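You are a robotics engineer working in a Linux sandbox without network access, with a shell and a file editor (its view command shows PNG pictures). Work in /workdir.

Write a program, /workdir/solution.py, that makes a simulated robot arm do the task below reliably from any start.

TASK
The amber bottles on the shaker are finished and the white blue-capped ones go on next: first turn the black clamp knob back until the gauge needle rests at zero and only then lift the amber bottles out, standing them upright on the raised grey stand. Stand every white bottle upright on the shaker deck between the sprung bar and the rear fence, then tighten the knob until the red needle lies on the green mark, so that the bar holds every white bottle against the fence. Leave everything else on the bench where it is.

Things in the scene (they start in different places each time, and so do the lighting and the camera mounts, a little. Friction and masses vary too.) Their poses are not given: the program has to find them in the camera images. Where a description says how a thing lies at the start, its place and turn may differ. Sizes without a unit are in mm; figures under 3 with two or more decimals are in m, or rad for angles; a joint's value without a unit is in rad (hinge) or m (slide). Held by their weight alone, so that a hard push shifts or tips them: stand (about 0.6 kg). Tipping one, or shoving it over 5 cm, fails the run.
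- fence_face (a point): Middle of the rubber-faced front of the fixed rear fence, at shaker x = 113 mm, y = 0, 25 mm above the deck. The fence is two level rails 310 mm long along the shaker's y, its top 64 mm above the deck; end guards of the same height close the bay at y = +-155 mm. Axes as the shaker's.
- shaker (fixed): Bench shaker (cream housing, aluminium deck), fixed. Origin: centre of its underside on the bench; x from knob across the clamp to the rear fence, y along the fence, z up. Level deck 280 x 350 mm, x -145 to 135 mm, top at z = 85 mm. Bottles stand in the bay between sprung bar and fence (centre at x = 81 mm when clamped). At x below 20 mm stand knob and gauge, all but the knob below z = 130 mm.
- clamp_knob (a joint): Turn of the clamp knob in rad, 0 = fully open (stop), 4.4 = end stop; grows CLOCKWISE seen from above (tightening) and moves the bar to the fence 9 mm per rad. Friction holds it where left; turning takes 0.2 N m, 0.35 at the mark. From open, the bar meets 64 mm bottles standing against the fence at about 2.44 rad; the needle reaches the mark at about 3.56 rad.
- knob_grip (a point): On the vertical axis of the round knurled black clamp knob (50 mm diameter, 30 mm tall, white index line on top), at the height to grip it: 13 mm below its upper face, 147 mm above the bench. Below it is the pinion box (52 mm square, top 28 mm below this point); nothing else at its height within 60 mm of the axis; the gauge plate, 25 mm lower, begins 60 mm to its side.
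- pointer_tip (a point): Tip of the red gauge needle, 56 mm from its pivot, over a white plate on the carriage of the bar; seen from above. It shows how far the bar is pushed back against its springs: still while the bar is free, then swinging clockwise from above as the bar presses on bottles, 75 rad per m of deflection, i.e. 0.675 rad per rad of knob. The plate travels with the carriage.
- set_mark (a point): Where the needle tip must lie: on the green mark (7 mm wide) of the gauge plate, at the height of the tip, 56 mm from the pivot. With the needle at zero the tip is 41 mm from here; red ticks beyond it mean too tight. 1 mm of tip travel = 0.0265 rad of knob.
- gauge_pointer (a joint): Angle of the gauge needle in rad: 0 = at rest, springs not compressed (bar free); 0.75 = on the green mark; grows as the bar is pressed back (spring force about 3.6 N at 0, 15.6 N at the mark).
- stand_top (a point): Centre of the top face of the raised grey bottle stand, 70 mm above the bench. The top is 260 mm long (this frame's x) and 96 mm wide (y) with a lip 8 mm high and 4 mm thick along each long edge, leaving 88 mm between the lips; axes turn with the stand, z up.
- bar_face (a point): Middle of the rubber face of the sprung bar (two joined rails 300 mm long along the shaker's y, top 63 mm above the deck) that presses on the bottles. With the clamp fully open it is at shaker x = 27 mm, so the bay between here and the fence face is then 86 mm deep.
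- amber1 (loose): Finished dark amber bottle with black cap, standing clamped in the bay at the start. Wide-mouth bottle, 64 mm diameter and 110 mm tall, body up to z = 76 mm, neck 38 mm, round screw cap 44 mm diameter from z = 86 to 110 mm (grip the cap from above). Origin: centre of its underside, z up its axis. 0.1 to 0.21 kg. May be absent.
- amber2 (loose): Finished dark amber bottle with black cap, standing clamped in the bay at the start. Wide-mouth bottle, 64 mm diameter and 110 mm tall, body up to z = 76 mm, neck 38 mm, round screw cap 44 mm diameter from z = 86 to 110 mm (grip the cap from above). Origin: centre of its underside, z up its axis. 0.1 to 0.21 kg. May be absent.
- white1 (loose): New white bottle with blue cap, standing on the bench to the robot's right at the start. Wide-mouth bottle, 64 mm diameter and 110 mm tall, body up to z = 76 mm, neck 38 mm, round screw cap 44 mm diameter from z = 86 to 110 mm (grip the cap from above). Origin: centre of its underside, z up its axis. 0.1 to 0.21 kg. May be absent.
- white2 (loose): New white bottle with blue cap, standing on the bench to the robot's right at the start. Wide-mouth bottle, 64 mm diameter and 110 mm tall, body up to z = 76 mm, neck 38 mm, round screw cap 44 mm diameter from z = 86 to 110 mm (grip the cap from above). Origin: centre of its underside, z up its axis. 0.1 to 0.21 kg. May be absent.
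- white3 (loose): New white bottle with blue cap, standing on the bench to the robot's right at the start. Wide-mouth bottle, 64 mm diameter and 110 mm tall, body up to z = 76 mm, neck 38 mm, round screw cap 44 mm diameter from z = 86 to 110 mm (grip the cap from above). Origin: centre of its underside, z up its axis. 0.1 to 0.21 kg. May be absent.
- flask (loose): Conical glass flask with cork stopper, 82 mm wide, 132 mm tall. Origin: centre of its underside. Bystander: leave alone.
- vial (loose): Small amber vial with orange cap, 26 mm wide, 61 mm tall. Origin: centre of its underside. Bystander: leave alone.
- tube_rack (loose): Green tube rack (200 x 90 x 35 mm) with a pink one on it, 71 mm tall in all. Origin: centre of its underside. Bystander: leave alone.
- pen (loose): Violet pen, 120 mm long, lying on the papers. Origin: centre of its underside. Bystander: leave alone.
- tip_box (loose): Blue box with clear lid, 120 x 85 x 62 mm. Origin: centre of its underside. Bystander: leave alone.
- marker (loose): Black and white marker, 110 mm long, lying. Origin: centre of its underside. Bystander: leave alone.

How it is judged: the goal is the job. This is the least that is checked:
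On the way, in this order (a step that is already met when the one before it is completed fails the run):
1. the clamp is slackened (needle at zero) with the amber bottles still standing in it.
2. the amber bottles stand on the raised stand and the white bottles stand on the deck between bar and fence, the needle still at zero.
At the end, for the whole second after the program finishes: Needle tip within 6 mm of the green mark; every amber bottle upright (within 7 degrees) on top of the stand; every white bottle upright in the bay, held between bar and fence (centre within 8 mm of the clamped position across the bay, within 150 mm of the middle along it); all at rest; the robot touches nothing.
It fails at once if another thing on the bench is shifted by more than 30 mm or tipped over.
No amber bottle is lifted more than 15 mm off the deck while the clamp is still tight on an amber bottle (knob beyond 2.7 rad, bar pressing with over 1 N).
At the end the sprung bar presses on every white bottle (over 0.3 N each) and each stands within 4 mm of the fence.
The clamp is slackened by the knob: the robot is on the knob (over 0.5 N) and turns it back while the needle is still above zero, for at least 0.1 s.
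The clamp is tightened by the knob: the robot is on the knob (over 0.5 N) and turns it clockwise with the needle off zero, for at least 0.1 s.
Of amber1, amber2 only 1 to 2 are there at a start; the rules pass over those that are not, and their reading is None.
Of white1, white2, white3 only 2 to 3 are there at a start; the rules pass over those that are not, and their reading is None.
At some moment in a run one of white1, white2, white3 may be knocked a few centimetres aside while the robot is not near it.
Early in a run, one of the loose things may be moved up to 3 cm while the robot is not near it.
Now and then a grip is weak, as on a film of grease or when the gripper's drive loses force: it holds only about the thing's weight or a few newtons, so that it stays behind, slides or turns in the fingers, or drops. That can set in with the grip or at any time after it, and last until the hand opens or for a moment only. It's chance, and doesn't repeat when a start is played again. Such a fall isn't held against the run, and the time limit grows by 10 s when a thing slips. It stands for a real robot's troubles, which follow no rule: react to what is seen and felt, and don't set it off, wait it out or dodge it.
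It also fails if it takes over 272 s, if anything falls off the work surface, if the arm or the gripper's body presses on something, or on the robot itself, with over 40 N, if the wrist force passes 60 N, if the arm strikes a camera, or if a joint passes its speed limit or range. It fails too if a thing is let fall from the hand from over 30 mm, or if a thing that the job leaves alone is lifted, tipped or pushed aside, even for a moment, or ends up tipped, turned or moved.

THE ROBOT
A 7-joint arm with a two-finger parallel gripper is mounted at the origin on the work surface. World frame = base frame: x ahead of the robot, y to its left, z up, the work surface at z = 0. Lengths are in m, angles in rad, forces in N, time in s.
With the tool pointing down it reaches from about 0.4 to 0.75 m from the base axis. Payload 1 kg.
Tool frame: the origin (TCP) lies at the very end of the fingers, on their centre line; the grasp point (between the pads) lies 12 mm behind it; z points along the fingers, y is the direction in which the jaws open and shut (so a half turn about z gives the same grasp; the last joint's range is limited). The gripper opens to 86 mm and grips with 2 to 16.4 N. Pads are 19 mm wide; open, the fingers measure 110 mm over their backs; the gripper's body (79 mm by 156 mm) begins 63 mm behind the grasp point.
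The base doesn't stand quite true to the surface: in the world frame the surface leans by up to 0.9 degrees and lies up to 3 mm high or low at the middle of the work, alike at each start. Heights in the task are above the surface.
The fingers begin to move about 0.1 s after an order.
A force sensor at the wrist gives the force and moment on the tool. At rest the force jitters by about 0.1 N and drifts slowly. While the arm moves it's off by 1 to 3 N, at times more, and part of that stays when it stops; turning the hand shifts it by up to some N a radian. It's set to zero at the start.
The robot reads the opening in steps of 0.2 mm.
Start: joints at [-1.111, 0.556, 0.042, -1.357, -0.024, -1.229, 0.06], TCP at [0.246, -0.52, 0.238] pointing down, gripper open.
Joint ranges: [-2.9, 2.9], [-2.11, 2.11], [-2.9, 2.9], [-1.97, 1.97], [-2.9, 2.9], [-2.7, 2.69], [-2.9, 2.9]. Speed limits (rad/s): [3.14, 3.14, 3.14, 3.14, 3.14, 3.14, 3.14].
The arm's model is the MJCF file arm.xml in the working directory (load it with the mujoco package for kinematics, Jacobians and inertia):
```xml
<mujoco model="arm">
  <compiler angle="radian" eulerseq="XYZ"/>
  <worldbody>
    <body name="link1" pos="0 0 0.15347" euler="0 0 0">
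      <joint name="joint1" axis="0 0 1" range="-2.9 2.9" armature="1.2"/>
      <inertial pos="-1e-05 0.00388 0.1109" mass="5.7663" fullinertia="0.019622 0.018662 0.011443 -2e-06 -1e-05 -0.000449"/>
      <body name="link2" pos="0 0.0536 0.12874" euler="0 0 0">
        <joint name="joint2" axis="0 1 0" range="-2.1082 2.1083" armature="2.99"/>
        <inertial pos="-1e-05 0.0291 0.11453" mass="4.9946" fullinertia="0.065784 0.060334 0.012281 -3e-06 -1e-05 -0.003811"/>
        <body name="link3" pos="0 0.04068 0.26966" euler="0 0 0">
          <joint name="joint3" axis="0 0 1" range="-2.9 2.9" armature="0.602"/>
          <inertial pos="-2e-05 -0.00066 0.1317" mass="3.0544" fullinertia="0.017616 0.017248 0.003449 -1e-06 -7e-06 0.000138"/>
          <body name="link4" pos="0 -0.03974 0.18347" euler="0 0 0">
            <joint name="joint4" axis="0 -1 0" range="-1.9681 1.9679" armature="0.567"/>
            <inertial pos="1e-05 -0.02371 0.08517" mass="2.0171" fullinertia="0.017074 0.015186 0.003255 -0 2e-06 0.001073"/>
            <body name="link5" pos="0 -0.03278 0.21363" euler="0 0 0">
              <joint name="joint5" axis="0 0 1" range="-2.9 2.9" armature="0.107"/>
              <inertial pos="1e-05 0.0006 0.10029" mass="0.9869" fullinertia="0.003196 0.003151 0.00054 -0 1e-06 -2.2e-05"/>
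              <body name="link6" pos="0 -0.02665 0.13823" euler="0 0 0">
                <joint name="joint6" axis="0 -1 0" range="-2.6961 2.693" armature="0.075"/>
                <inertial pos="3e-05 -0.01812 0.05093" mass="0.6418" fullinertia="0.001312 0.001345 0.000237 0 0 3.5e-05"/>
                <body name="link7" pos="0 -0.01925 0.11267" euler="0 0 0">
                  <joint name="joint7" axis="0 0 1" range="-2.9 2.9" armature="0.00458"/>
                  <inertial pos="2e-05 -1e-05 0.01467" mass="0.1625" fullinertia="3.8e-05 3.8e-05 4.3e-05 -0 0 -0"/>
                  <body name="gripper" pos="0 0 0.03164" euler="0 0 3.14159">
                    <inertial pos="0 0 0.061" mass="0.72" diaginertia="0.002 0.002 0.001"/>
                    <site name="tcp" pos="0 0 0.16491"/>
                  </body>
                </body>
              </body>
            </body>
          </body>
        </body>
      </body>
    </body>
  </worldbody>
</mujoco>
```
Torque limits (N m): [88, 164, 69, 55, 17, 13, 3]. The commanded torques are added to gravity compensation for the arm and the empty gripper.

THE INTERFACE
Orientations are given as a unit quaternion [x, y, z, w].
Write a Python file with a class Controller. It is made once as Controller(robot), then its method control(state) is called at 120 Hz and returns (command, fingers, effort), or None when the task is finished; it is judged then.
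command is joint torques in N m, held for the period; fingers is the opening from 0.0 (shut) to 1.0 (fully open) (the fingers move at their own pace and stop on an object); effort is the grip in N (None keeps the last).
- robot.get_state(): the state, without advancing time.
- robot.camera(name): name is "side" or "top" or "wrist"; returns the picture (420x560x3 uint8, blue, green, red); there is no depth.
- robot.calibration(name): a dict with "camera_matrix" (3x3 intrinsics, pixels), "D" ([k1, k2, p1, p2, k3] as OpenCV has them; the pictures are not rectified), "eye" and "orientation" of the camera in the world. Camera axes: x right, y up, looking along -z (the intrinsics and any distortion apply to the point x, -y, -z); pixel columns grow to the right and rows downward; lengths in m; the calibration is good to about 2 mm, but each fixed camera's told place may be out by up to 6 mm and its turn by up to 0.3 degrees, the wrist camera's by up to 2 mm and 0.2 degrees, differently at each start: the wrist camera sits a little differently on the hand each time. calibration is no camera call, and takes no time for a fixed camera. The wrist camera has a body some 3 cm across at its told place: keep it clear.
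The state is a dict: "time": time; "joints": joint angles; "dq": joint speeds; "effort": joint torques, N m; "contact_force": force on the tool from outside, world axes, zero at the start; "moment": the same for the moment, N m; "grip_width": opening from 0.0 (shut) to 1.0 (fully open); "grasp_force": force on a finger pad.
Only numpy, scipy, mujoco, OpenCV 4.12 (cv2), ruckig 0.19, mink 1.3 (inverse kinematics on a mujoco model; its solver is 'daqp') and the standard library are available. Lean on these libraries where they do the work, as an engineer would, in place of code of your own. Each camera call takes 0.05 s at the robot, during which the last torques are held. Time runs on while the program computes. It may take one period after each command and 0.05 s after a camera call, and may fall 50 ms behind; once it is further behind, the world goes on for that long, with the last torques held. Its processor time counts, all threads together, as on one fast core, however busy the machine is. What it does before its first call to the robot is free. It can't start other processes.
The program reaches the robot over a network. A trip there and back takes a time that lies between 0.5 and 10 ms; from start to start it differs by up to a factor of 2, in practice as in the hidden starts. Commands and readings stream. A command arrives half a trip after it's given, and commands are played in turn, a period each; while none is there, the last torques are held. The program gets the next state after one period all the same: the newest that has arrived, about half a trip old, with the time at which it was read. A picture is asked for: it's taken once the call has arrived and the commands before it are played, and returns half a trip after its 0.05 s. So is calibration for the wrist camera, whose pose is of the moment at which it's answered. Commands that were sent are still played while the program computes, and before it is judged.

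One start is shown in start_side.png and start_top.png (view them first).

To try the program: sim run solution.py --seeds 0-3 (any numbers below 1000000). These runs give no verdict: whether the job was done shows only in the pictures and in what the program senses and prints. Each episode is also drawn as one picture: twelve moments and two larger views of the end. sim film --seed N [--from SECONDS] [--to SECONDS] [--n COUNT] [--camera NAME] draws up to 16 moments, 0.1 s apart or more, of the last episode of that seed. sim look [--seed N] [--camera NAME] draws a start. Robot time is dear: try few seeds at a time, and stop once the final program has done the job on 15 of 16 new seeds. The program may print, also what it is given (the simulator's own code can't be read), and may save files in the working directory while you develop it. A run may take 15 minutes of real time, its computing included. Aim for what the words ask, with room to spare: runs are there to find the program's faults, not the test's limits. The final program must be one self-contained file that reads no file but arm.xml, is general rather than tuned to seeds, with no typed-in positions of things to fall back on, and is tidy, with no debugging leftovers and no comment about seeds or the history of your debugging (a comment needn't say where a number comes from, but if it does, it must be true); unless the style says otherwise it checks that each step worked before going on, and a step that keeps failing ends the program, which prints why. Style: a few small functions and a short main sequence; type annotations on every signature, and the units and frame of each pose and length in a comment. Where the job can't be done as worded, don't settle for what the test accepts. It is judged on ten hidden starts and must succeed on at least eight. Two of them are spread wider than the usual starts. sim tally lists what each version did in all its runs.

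View /workdir/start_side.png

View /workdir/start_top.png

```bash
cd /workdir; ls -la; cat arm.xml | head -5; sim --help; sim run --help; sim look --help; sim film --help; nproc; python -V
```

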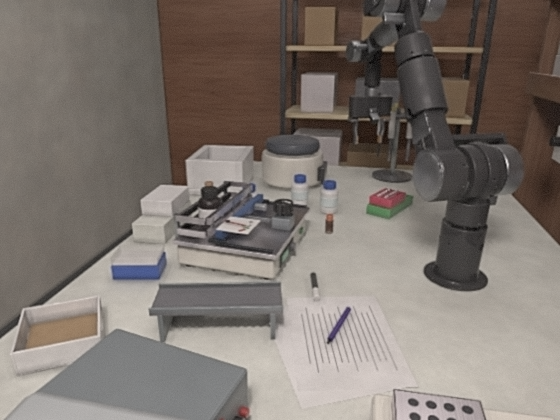

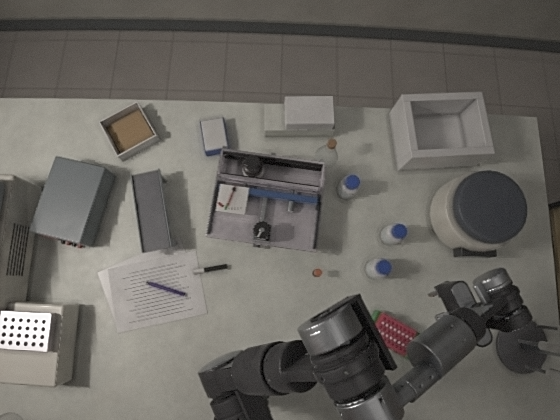

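```text
total 644
drwxr-xr-x  3 agent agent   4096 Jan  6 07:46 .
drwxr-xr-x 23 root  root    4096 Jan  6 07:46 ..
-rw-r--r--  1 agent agent   2420 Jan  1  1970 arm.xml
drwxr-xr-x  2 agent agent   4096 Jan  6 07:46 pics
-rw-r--r--  1 agent agent 327965 Jan  1  1970 start_side.png
-rw-r--r--  1 agent agent 310359 Jan  1  1970 start_top.png
<mujoco model="arm">
  <compiler angle="radian" eulerseq="XYZ"/>
  <worldbody>
    <body name="link1" pos="0 0 0.15347" euler="0 0 0">
      <joint name="joint1" axis="0 0 1" range="-2.9 2.9" armature="1.2"/>
usage: sim [-h] {run,look,film,tally} ...

positional arguments:
  {run,look,film,tally}

options:
  -h, --help            show this help message and exit
usage: sim run [-h] [--seeds SEEDS] [--film] program

positional arguments:
  program

options:
  -h, --help     show this help message and exit
  --seeds SEEDS
  --film
usage: sim look [-h] [--seed SEED] [--camera CAMERA]

options:
  -h, --help       show this help message and exit
  --seed SEED
  --camera CAMERA
usage: sim film [-h] [--seed SEED] [--from START] [--to STOP] [--n N]
                [--camera CAMERA]

options:
  -h, --help       show this help message and exit
  --seed SEED
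  --from START
  --to STOP
  --n N
  --camera CAMERA
4
Python 3.13.15
```

```bash
cd /workdir; for s in 0 1 2 3 4 5; do sim look --seed $s --camera top; done; sim look --seed 0 --camera wrist; sim look --seed 0; ls pics; sim tally
```

```text
picture: /workdir/pics/look_1.png
picture: /workdir/pics/look_2.png
picture: /workdir/pics/look_3.png
picture: /workdir/pics/look_4.png
picture: /workdir/pics/look_5.png
picture: /workdir/pics/look_6.png
picture: /workdir/pics/look_7.png
picture: /workdir/pics/look_8.png
look_1.png
look_2.png
look_3.png
look_4.png
look_5.png
look_6.png
look_7.png
look_8.png
no runs yet
```

```bash
cd /workdir; python -c "
import cv2,numpy as np
ims=[cv2.imread(f'pics/look_{i}.png') for i in range(1,9)]
print([i.shape for i in ims])
cv2.imwrite('m.png',np.vstack([np.hstack(ims[0:3]),np.hstack(ims[3:6])]))
"
```

View /workdir/m.png

View /workdir/pics/look_7.png

```text
[(420, 560, 3), (420, 560, 3), (420, 560, 3), (420, 560, 3), (420, 560, 3), (420, 560, 3), (420, 560, 3), (420, 560, 3)]
```

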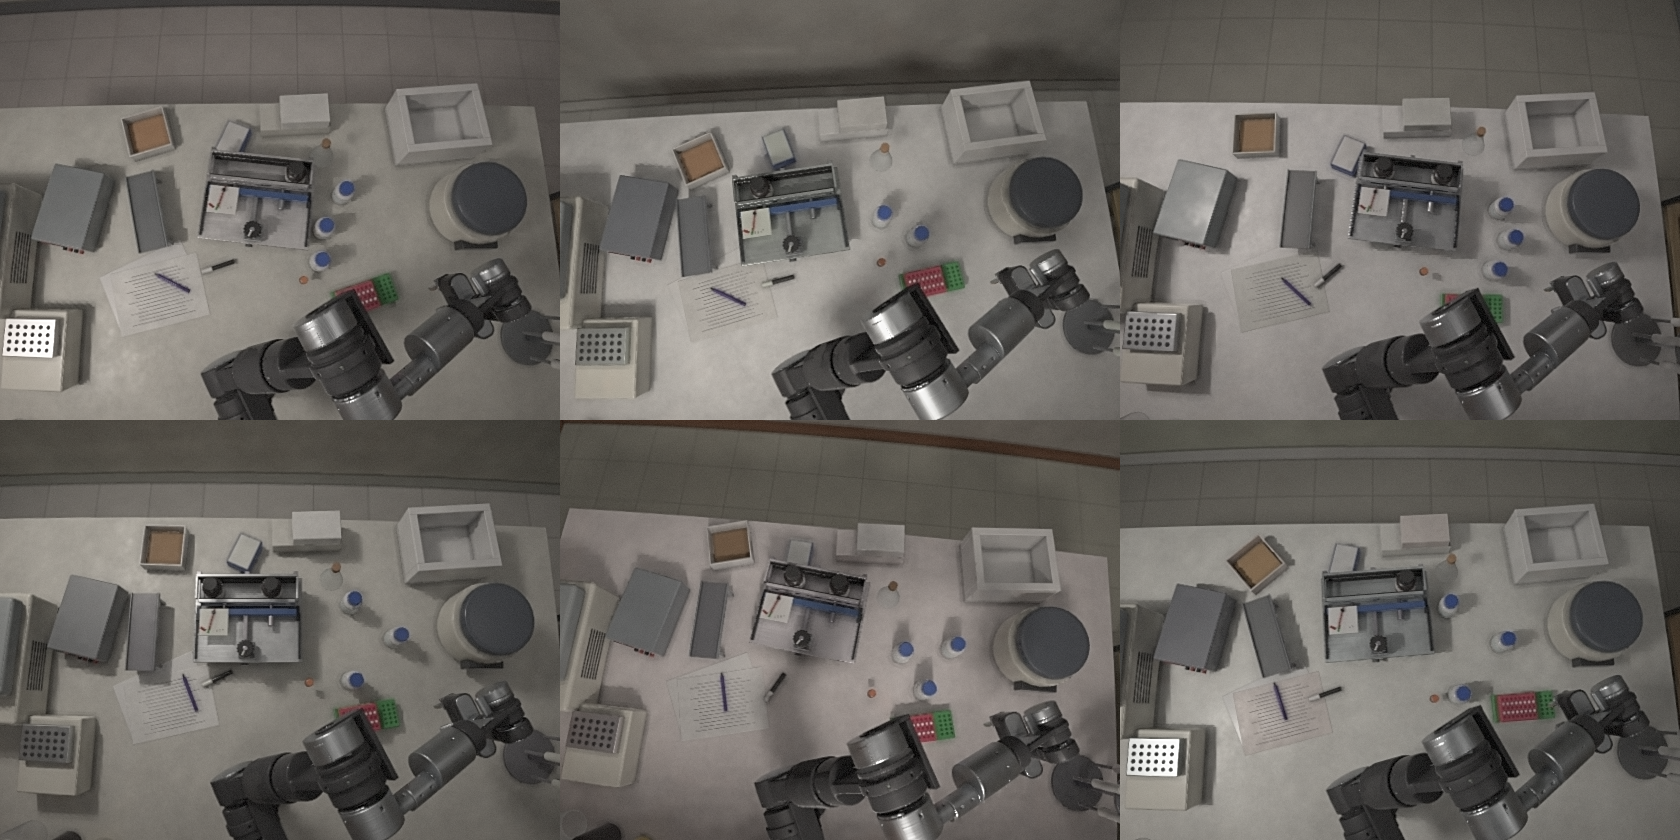

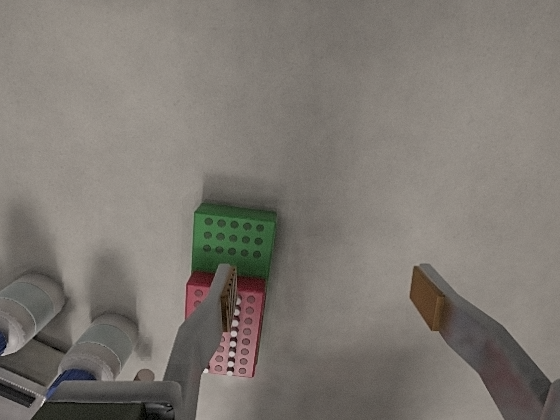

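```bash
cd /workdir; mkdir -p dev; cat > dev/p0.py <<'E'
import numpy as np, cv2, pickle, mujoco
from scipy.spatial.transform import Rotation as R
class Controller:
    def __init__(s, robot):
        s.r=robot
        m=mujoco.MjModel.from_xml_path('arm.xml'); d=mujoco.MjData(m)
        st=robot.get_state(); print(st)
        d.qpos[:]=st['joints']; mujoco.mj_forward(m,d)
        p=d.site('tcp').xpos; Rt=d.site('tcp').xmat.reshape(3,3); print(p,Rt)
        for n in ['side','top','wrist']:
            c=robot.calibration(n); print(n,c)
        Rc=R.from_quat(c['orientation']).as_matrix()
        print('cam in tool',Rt.T@(np.array(c['eye'])-p),Rt.T@Rc)
    def control(s,st): return None
E
sim run dev/p0.py --seeds 0
```

```text
seed 0: ran (1.31 s)
  peaks (forces smoothed over 0.04 s; joint_speed as a share of its limit): {'wrist_N': 1.12, 'joint_speed': 0.02}
  printed:
    {'time': 0.0, 'joints': array([-1.11138744,  0.56605712,  0.04369895, -1.36635383, -0.02149713,
           -1.2293041 ,  0.06032552]), 'dq': array([-1.13452732e-03, -4.70259285e-04, -9.35463996e-04, -3.61306242e-05,
            5.33440911e-04,  1.73818459e-03,  1.70968793e-04]), 'effort': array([ 3.59363066e-02, -2.93442113e+01, -1.71066631e+00,  9.51115596e+00,
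           -6.22337894e-01, -3.52528195e-02,  1.62086566e-02]), 'contact_force': array([0., 0., 0.]), 'moment': array([-0.00175252, -0.0011336 , -0.00263607]), 'grasp_force': 0.0, 'grip_width': 0.999532382511106}
    [ 0.24558757 -0.51495807  0.22934497] [[ 0.42913305 -0.90321753 -0.00655058]
     [-0.9030253  -0.42917774  0.01875558]
     [-0.01975173 -0.0021333  -0.99980264]]
    side {'camera_matrix': array([[428.6552262 ,   0.        , 275.84157267],
           [  0.        , 428.6552262 , 215.39406894],
           [  0.        ,   0.        ,   1.        ]]), 'D': array([-0.04159734,  0.        ,  0.        ,  0.        ,  0.        ]), 'eye': array([0.2484282 , 1.01546878, 0.54633779]), 'orientation': array([-0.05985595,  0.56113732,  0.81852831, -0.10748754])}
    top {'camera_matrix': array([[369.72822217,   0.        , 278.88047947],
           [  0.        , 369.72822217, 216.4884399 ],
           [  0.        ,   0.        ,   1.        ]]), 'D': array([-0.06635789,  0.        ,  0.        ,  0.        ,  0.        ]), 'eye': array([ 0.298147  , -0.08461679,  1.2328598 ]), 'orientation': array([-0.06679339,  0.06569756,  0.70663207, -0.70135126])}
    wrist {'camera_matrix': array([[331.58065921,   0.        , 281.38086592],
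           [  0.        , 331.58065921, 210.1625103 ],
           [  0.        ,   0.        ,   1.        ]]), 'D': array([-0.01318273,  0.        ,  0.        ,  0.        ,  0.        ]), 'eye': array([ 0.30114536, -0.58296423,  0.37279108]), 'orientation': array([ 0.03488659, -0.1614251 ,  0.96220898, -0.21651498])}
    cam in tool [ 0.08241966 -0.02130005 -0.14505723] [[-1.36920922e-03  9.51703471e-01  3.07015682e-01]
     [ 9.99998845e-01  1.10063498e-03  1.04792530e-03]
     [ 6.59401950e-04  3.07016763e-01 -9.51703879e-01]]
1 run
```

```bash
cd /workdir; cat > dev/base.py <<'E'
from __future__ import annotations
import pickle
from dataclasses import dataclass
from typing import Any, Callable, Generator
import cv2, mink, mujoco, numpy as np, ruckig
from scipy.spatial.transform import Rotation
DT=1/120
def tool_rotation(yaw,tilt=0.0):
    return Rotation.from_euler("ZYX",[yaw,tilt,np.pi]).as_matrix()
class Arm:
    def __init__(s,robot):
        s.robot=robot; s.state=robot.get_state()
        s.model=mujoco.MjModel.from_xml_path('arm.xml'); s.model.opt.gravity[:]=0
        s.data=mujoco.MjData(s.model)
        s.ik=mink.Configuration(s.model); s.ik.update(np.array(s.state['joints']))
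        s.task=mink.FrameTask('tcp','site',1.0,0.5,lm_damping=1e-3)
        s.posture=mink.PostureTask(s.model,cost=np.array([0,0,1,0,1,0,0])*0.01,gain=0.02); s.posture.set_target(np.zeros(7))
        s.limits=[mink.ConfigurationLimit(s.model,min_distance_from_limits=0.04),mink.VelocityLimit(s.model,{f'joint{i}':2.4 for i in range(1,8)})]
        p,Rm=s.tcp(); s.goal=np.r_[p,np.arctan2(Rm[1,0],Rm[0,0]),0]
        s.dq=np.zeros(7); s.ddq=np.zeros(7); s.integ=np.zeros(7); s.fingers=1.0; s.effort=16.4; s.log=[]
        s.first=True
    def tcp(s):
        s.data.qpos[:]=s.state['joints']; mujoco.mj_kinematics(s.model,s.data)
        t=s.data.site('tcp'); return t.xpos.copy(),t.xmat.reshape(3,3).copy()
    def command(s):
        s.task.set_target(mink.SE3.from_rotation_and_translation(mink.SO3.from_matrix(tool_rotation(*s.goal[3:])),s.goal[:3]))
        q0=s.ik.q
        dq=mink.solve_ik(s.ik,[s.task,s.posture],DT,'daqp',damping=1e-6,limits=s.limits)
        if s.state['time']<0.5: dq=np.clip(dq,-0.1,0.1)
        s.ik.integrate_inplace(dq,DT)
        s.ddq+=0.5*(np.clip((dq-s.dq)/DT,-8,8)-s.ddq); s.dq=dq
        e=q0-s.state['joints']; de=dq-s.state['dq']
        s.data.qpos[:]=s.state['joints']; s.data.qvel[:]=dq; s.data.qacc[:]=s.ddq
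        mujoco.mj_inverse(s.model,s.data)
        KP=np.array([1500,2200,900,800,120,90,8.]); KD=np.array([90,130,45,45,5,3.6,0.2])
        s.integ=np.clip(s.integ+KP*4*e*DT,-np.array([8,12,6,8,2.5,2.5,1]),np.array([8,12,6,8,2.5,2.5,1]))
        tau=s.data.qfrc_inverse+KP*e+KD*de+s.integ
        p,Rm=s.tcp()
        s.log.append(np.r_[s.state['time'],s.state['joints'],q0,s.state['dq'],dq,tau,s.integ,p,s.goal,s.state['contact_force'],s.state['moment'],s.state['grip_width'],s.state['grasp_force'],s.data.qfrc_inverse])
        return tau,s.fingers,s.effort
    def move(s,goal,speed=0.3,stop=None):
        otg=ruckig.Ruckig(5,DT); inp=ruckig.InputParameter(5); out=ruckig.OutputParameter(5)
        inp.current_position=list(s.goal); inp.target_position=list(goal)
        inp.max_velocity=[speed]*3+[1.3,1]; inp.max_acceleration=[0.8]*3+[3,2]; inp.max_jerk=[4]*3+[15,10]
        inp.synchronization=ruckig.Synchronization.Phase
        while True:
            r=otg.update(inp,out); s.goal=np.array(out.new_position); out.pass_to_input(inp)
            yield
            if r!=ruckig.Result.Working: return False
            if stop and stop(): return True
    def wait(s,t):
        for _ in range(int(t/DT)): yield
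    def snap(s,name):
        im=s.robot.camera(name); return dict(name=name,im=im,cal=s.robot.calibration(name),tcp=s.tcp(),t=s.state['time'])
class Controller:
    def __init__(s,robot):
        s.arm=Arm(robot); s.steps=main(s.arm)
    def control(s,st):
        s.arm.state=st
        try: next(s.steps)
        except StopIteration: return None
        return s.arm.command()
E
cat > dev/e1.py <<'E'
def main(a):
    sh=[a.snap('top'),a.snap('side')]
    yield from a.wait(0.3)
    yield from a.move([0.3,-0.48,0.34,-1.0,0])
    for g in ([0.45,-0.28,0.30,-0.5,0],[0.5,0.0,0.34,0,0],[0.52,0.0,0.25,0,0],[0.62,0.0,0.27,0,0],[0.55,0.0,0.27,1.57,0],[0.55,0.0,0.27,-1.57,0],[0.52,0.30,0.27,0,0],[0.55,0.30,0.27,1.57,0]):
        yield from a.move(g); yield from a.wait(0.5); sh.append(a.snap('wrist')); yield from a.wait(0.2)
    k=int(abs(sh[0]['cal']['eye'][0])*1e6)
    pickle.dump((sh,np.array(a.log)),open(f'dev/e1_{k}.pkl','wb')); print(k)
E
cat dev/base.py dev/e1.py > dev/run.py; time sim run dev/run.py --seeds 0; ls dev
```

```text
seed 0: ran (22.08 s)
  peaks (forces smoothed over 0.04 s; joint_speed as a share of its limit): {'wrist_N': 1.88, 'joint_speed': 0.43}
  printed:
    298146
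seed 0 drawn, picture: /workdir/pics/film_2_0.png
1 run
base.py
e1.py
e1_298146.pkl
p0.py
run.py

real	0m52.745s
user	0m0.070s
sys	0m0.009s
```

```bash
cd /workdir; python -c "
import pickle,cv2,numpy as np
np.set_printoptions(precision=4,suppress=True,linewidth=200)
sh,L=pickle.load(open('dev/e1_298146.pkl','rb'))
ims=[s['im'] for s in sh[1:]]
cv2.imwrite('m.png',np.vstack([np.hstack(ims[i:i+3]) for i in (0,3,6)]))
for s in sh: print(s['t'],s['tcp'][0],s['cal']['eye'])
import matplotlib
"; python -c "import matplotlib; print('ok')"
```

View /workdir/m.png

View /workdir/pics/film_2_0.png

```text
0.0 [ 0.2456 -0.515   0.2293] [ 0.2981 -0.0846  1.2329]
0.0 [ 0.2456 -0.515   0.2293] [0.2484 1.0155 0.5463]
3.1417 [ 0.4503 -0.2797  0.3004] [ 0.5325 -0.3005  0.4453]
5.4333 [ 0.4998 -0.      0.3403] [0.5825 0.0214 0.4847]
7.1167 [0.5201 0.0004 0.2496] [0.6025 0.0217 0.3945]
8.8333 [0.6202 0.0006 0.2699] [0.7028 0.0203 0.4148]
11.45 [0.5501 0.0007 0.27  ] [0.5279 0.0832 0.4149]
15.2667 [ 0.5501 -0.0006  0.2705] [ 0.5705 -0.083   0.4154]
17.8833 [0.5195 0.3011 0.27  ] [0.6019 0.3227 0.4149]
20.5 [0.55   0.3    0.2699] [0.528  0.3821 0.4148]
Traceback (most recent call last):
  File "<string>", line 8, in <module>
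    import matplotlib
ModuleNotFoundError: No module named 'matplotlib'
Traceback (most recent call last):
  File "<string>", line 1, in <module>
    import matplotlib; print('ok')
    ^^^^^^^^^^^^^^^^^
ModuleNotFoundError: No module named 'matplotlib'
```

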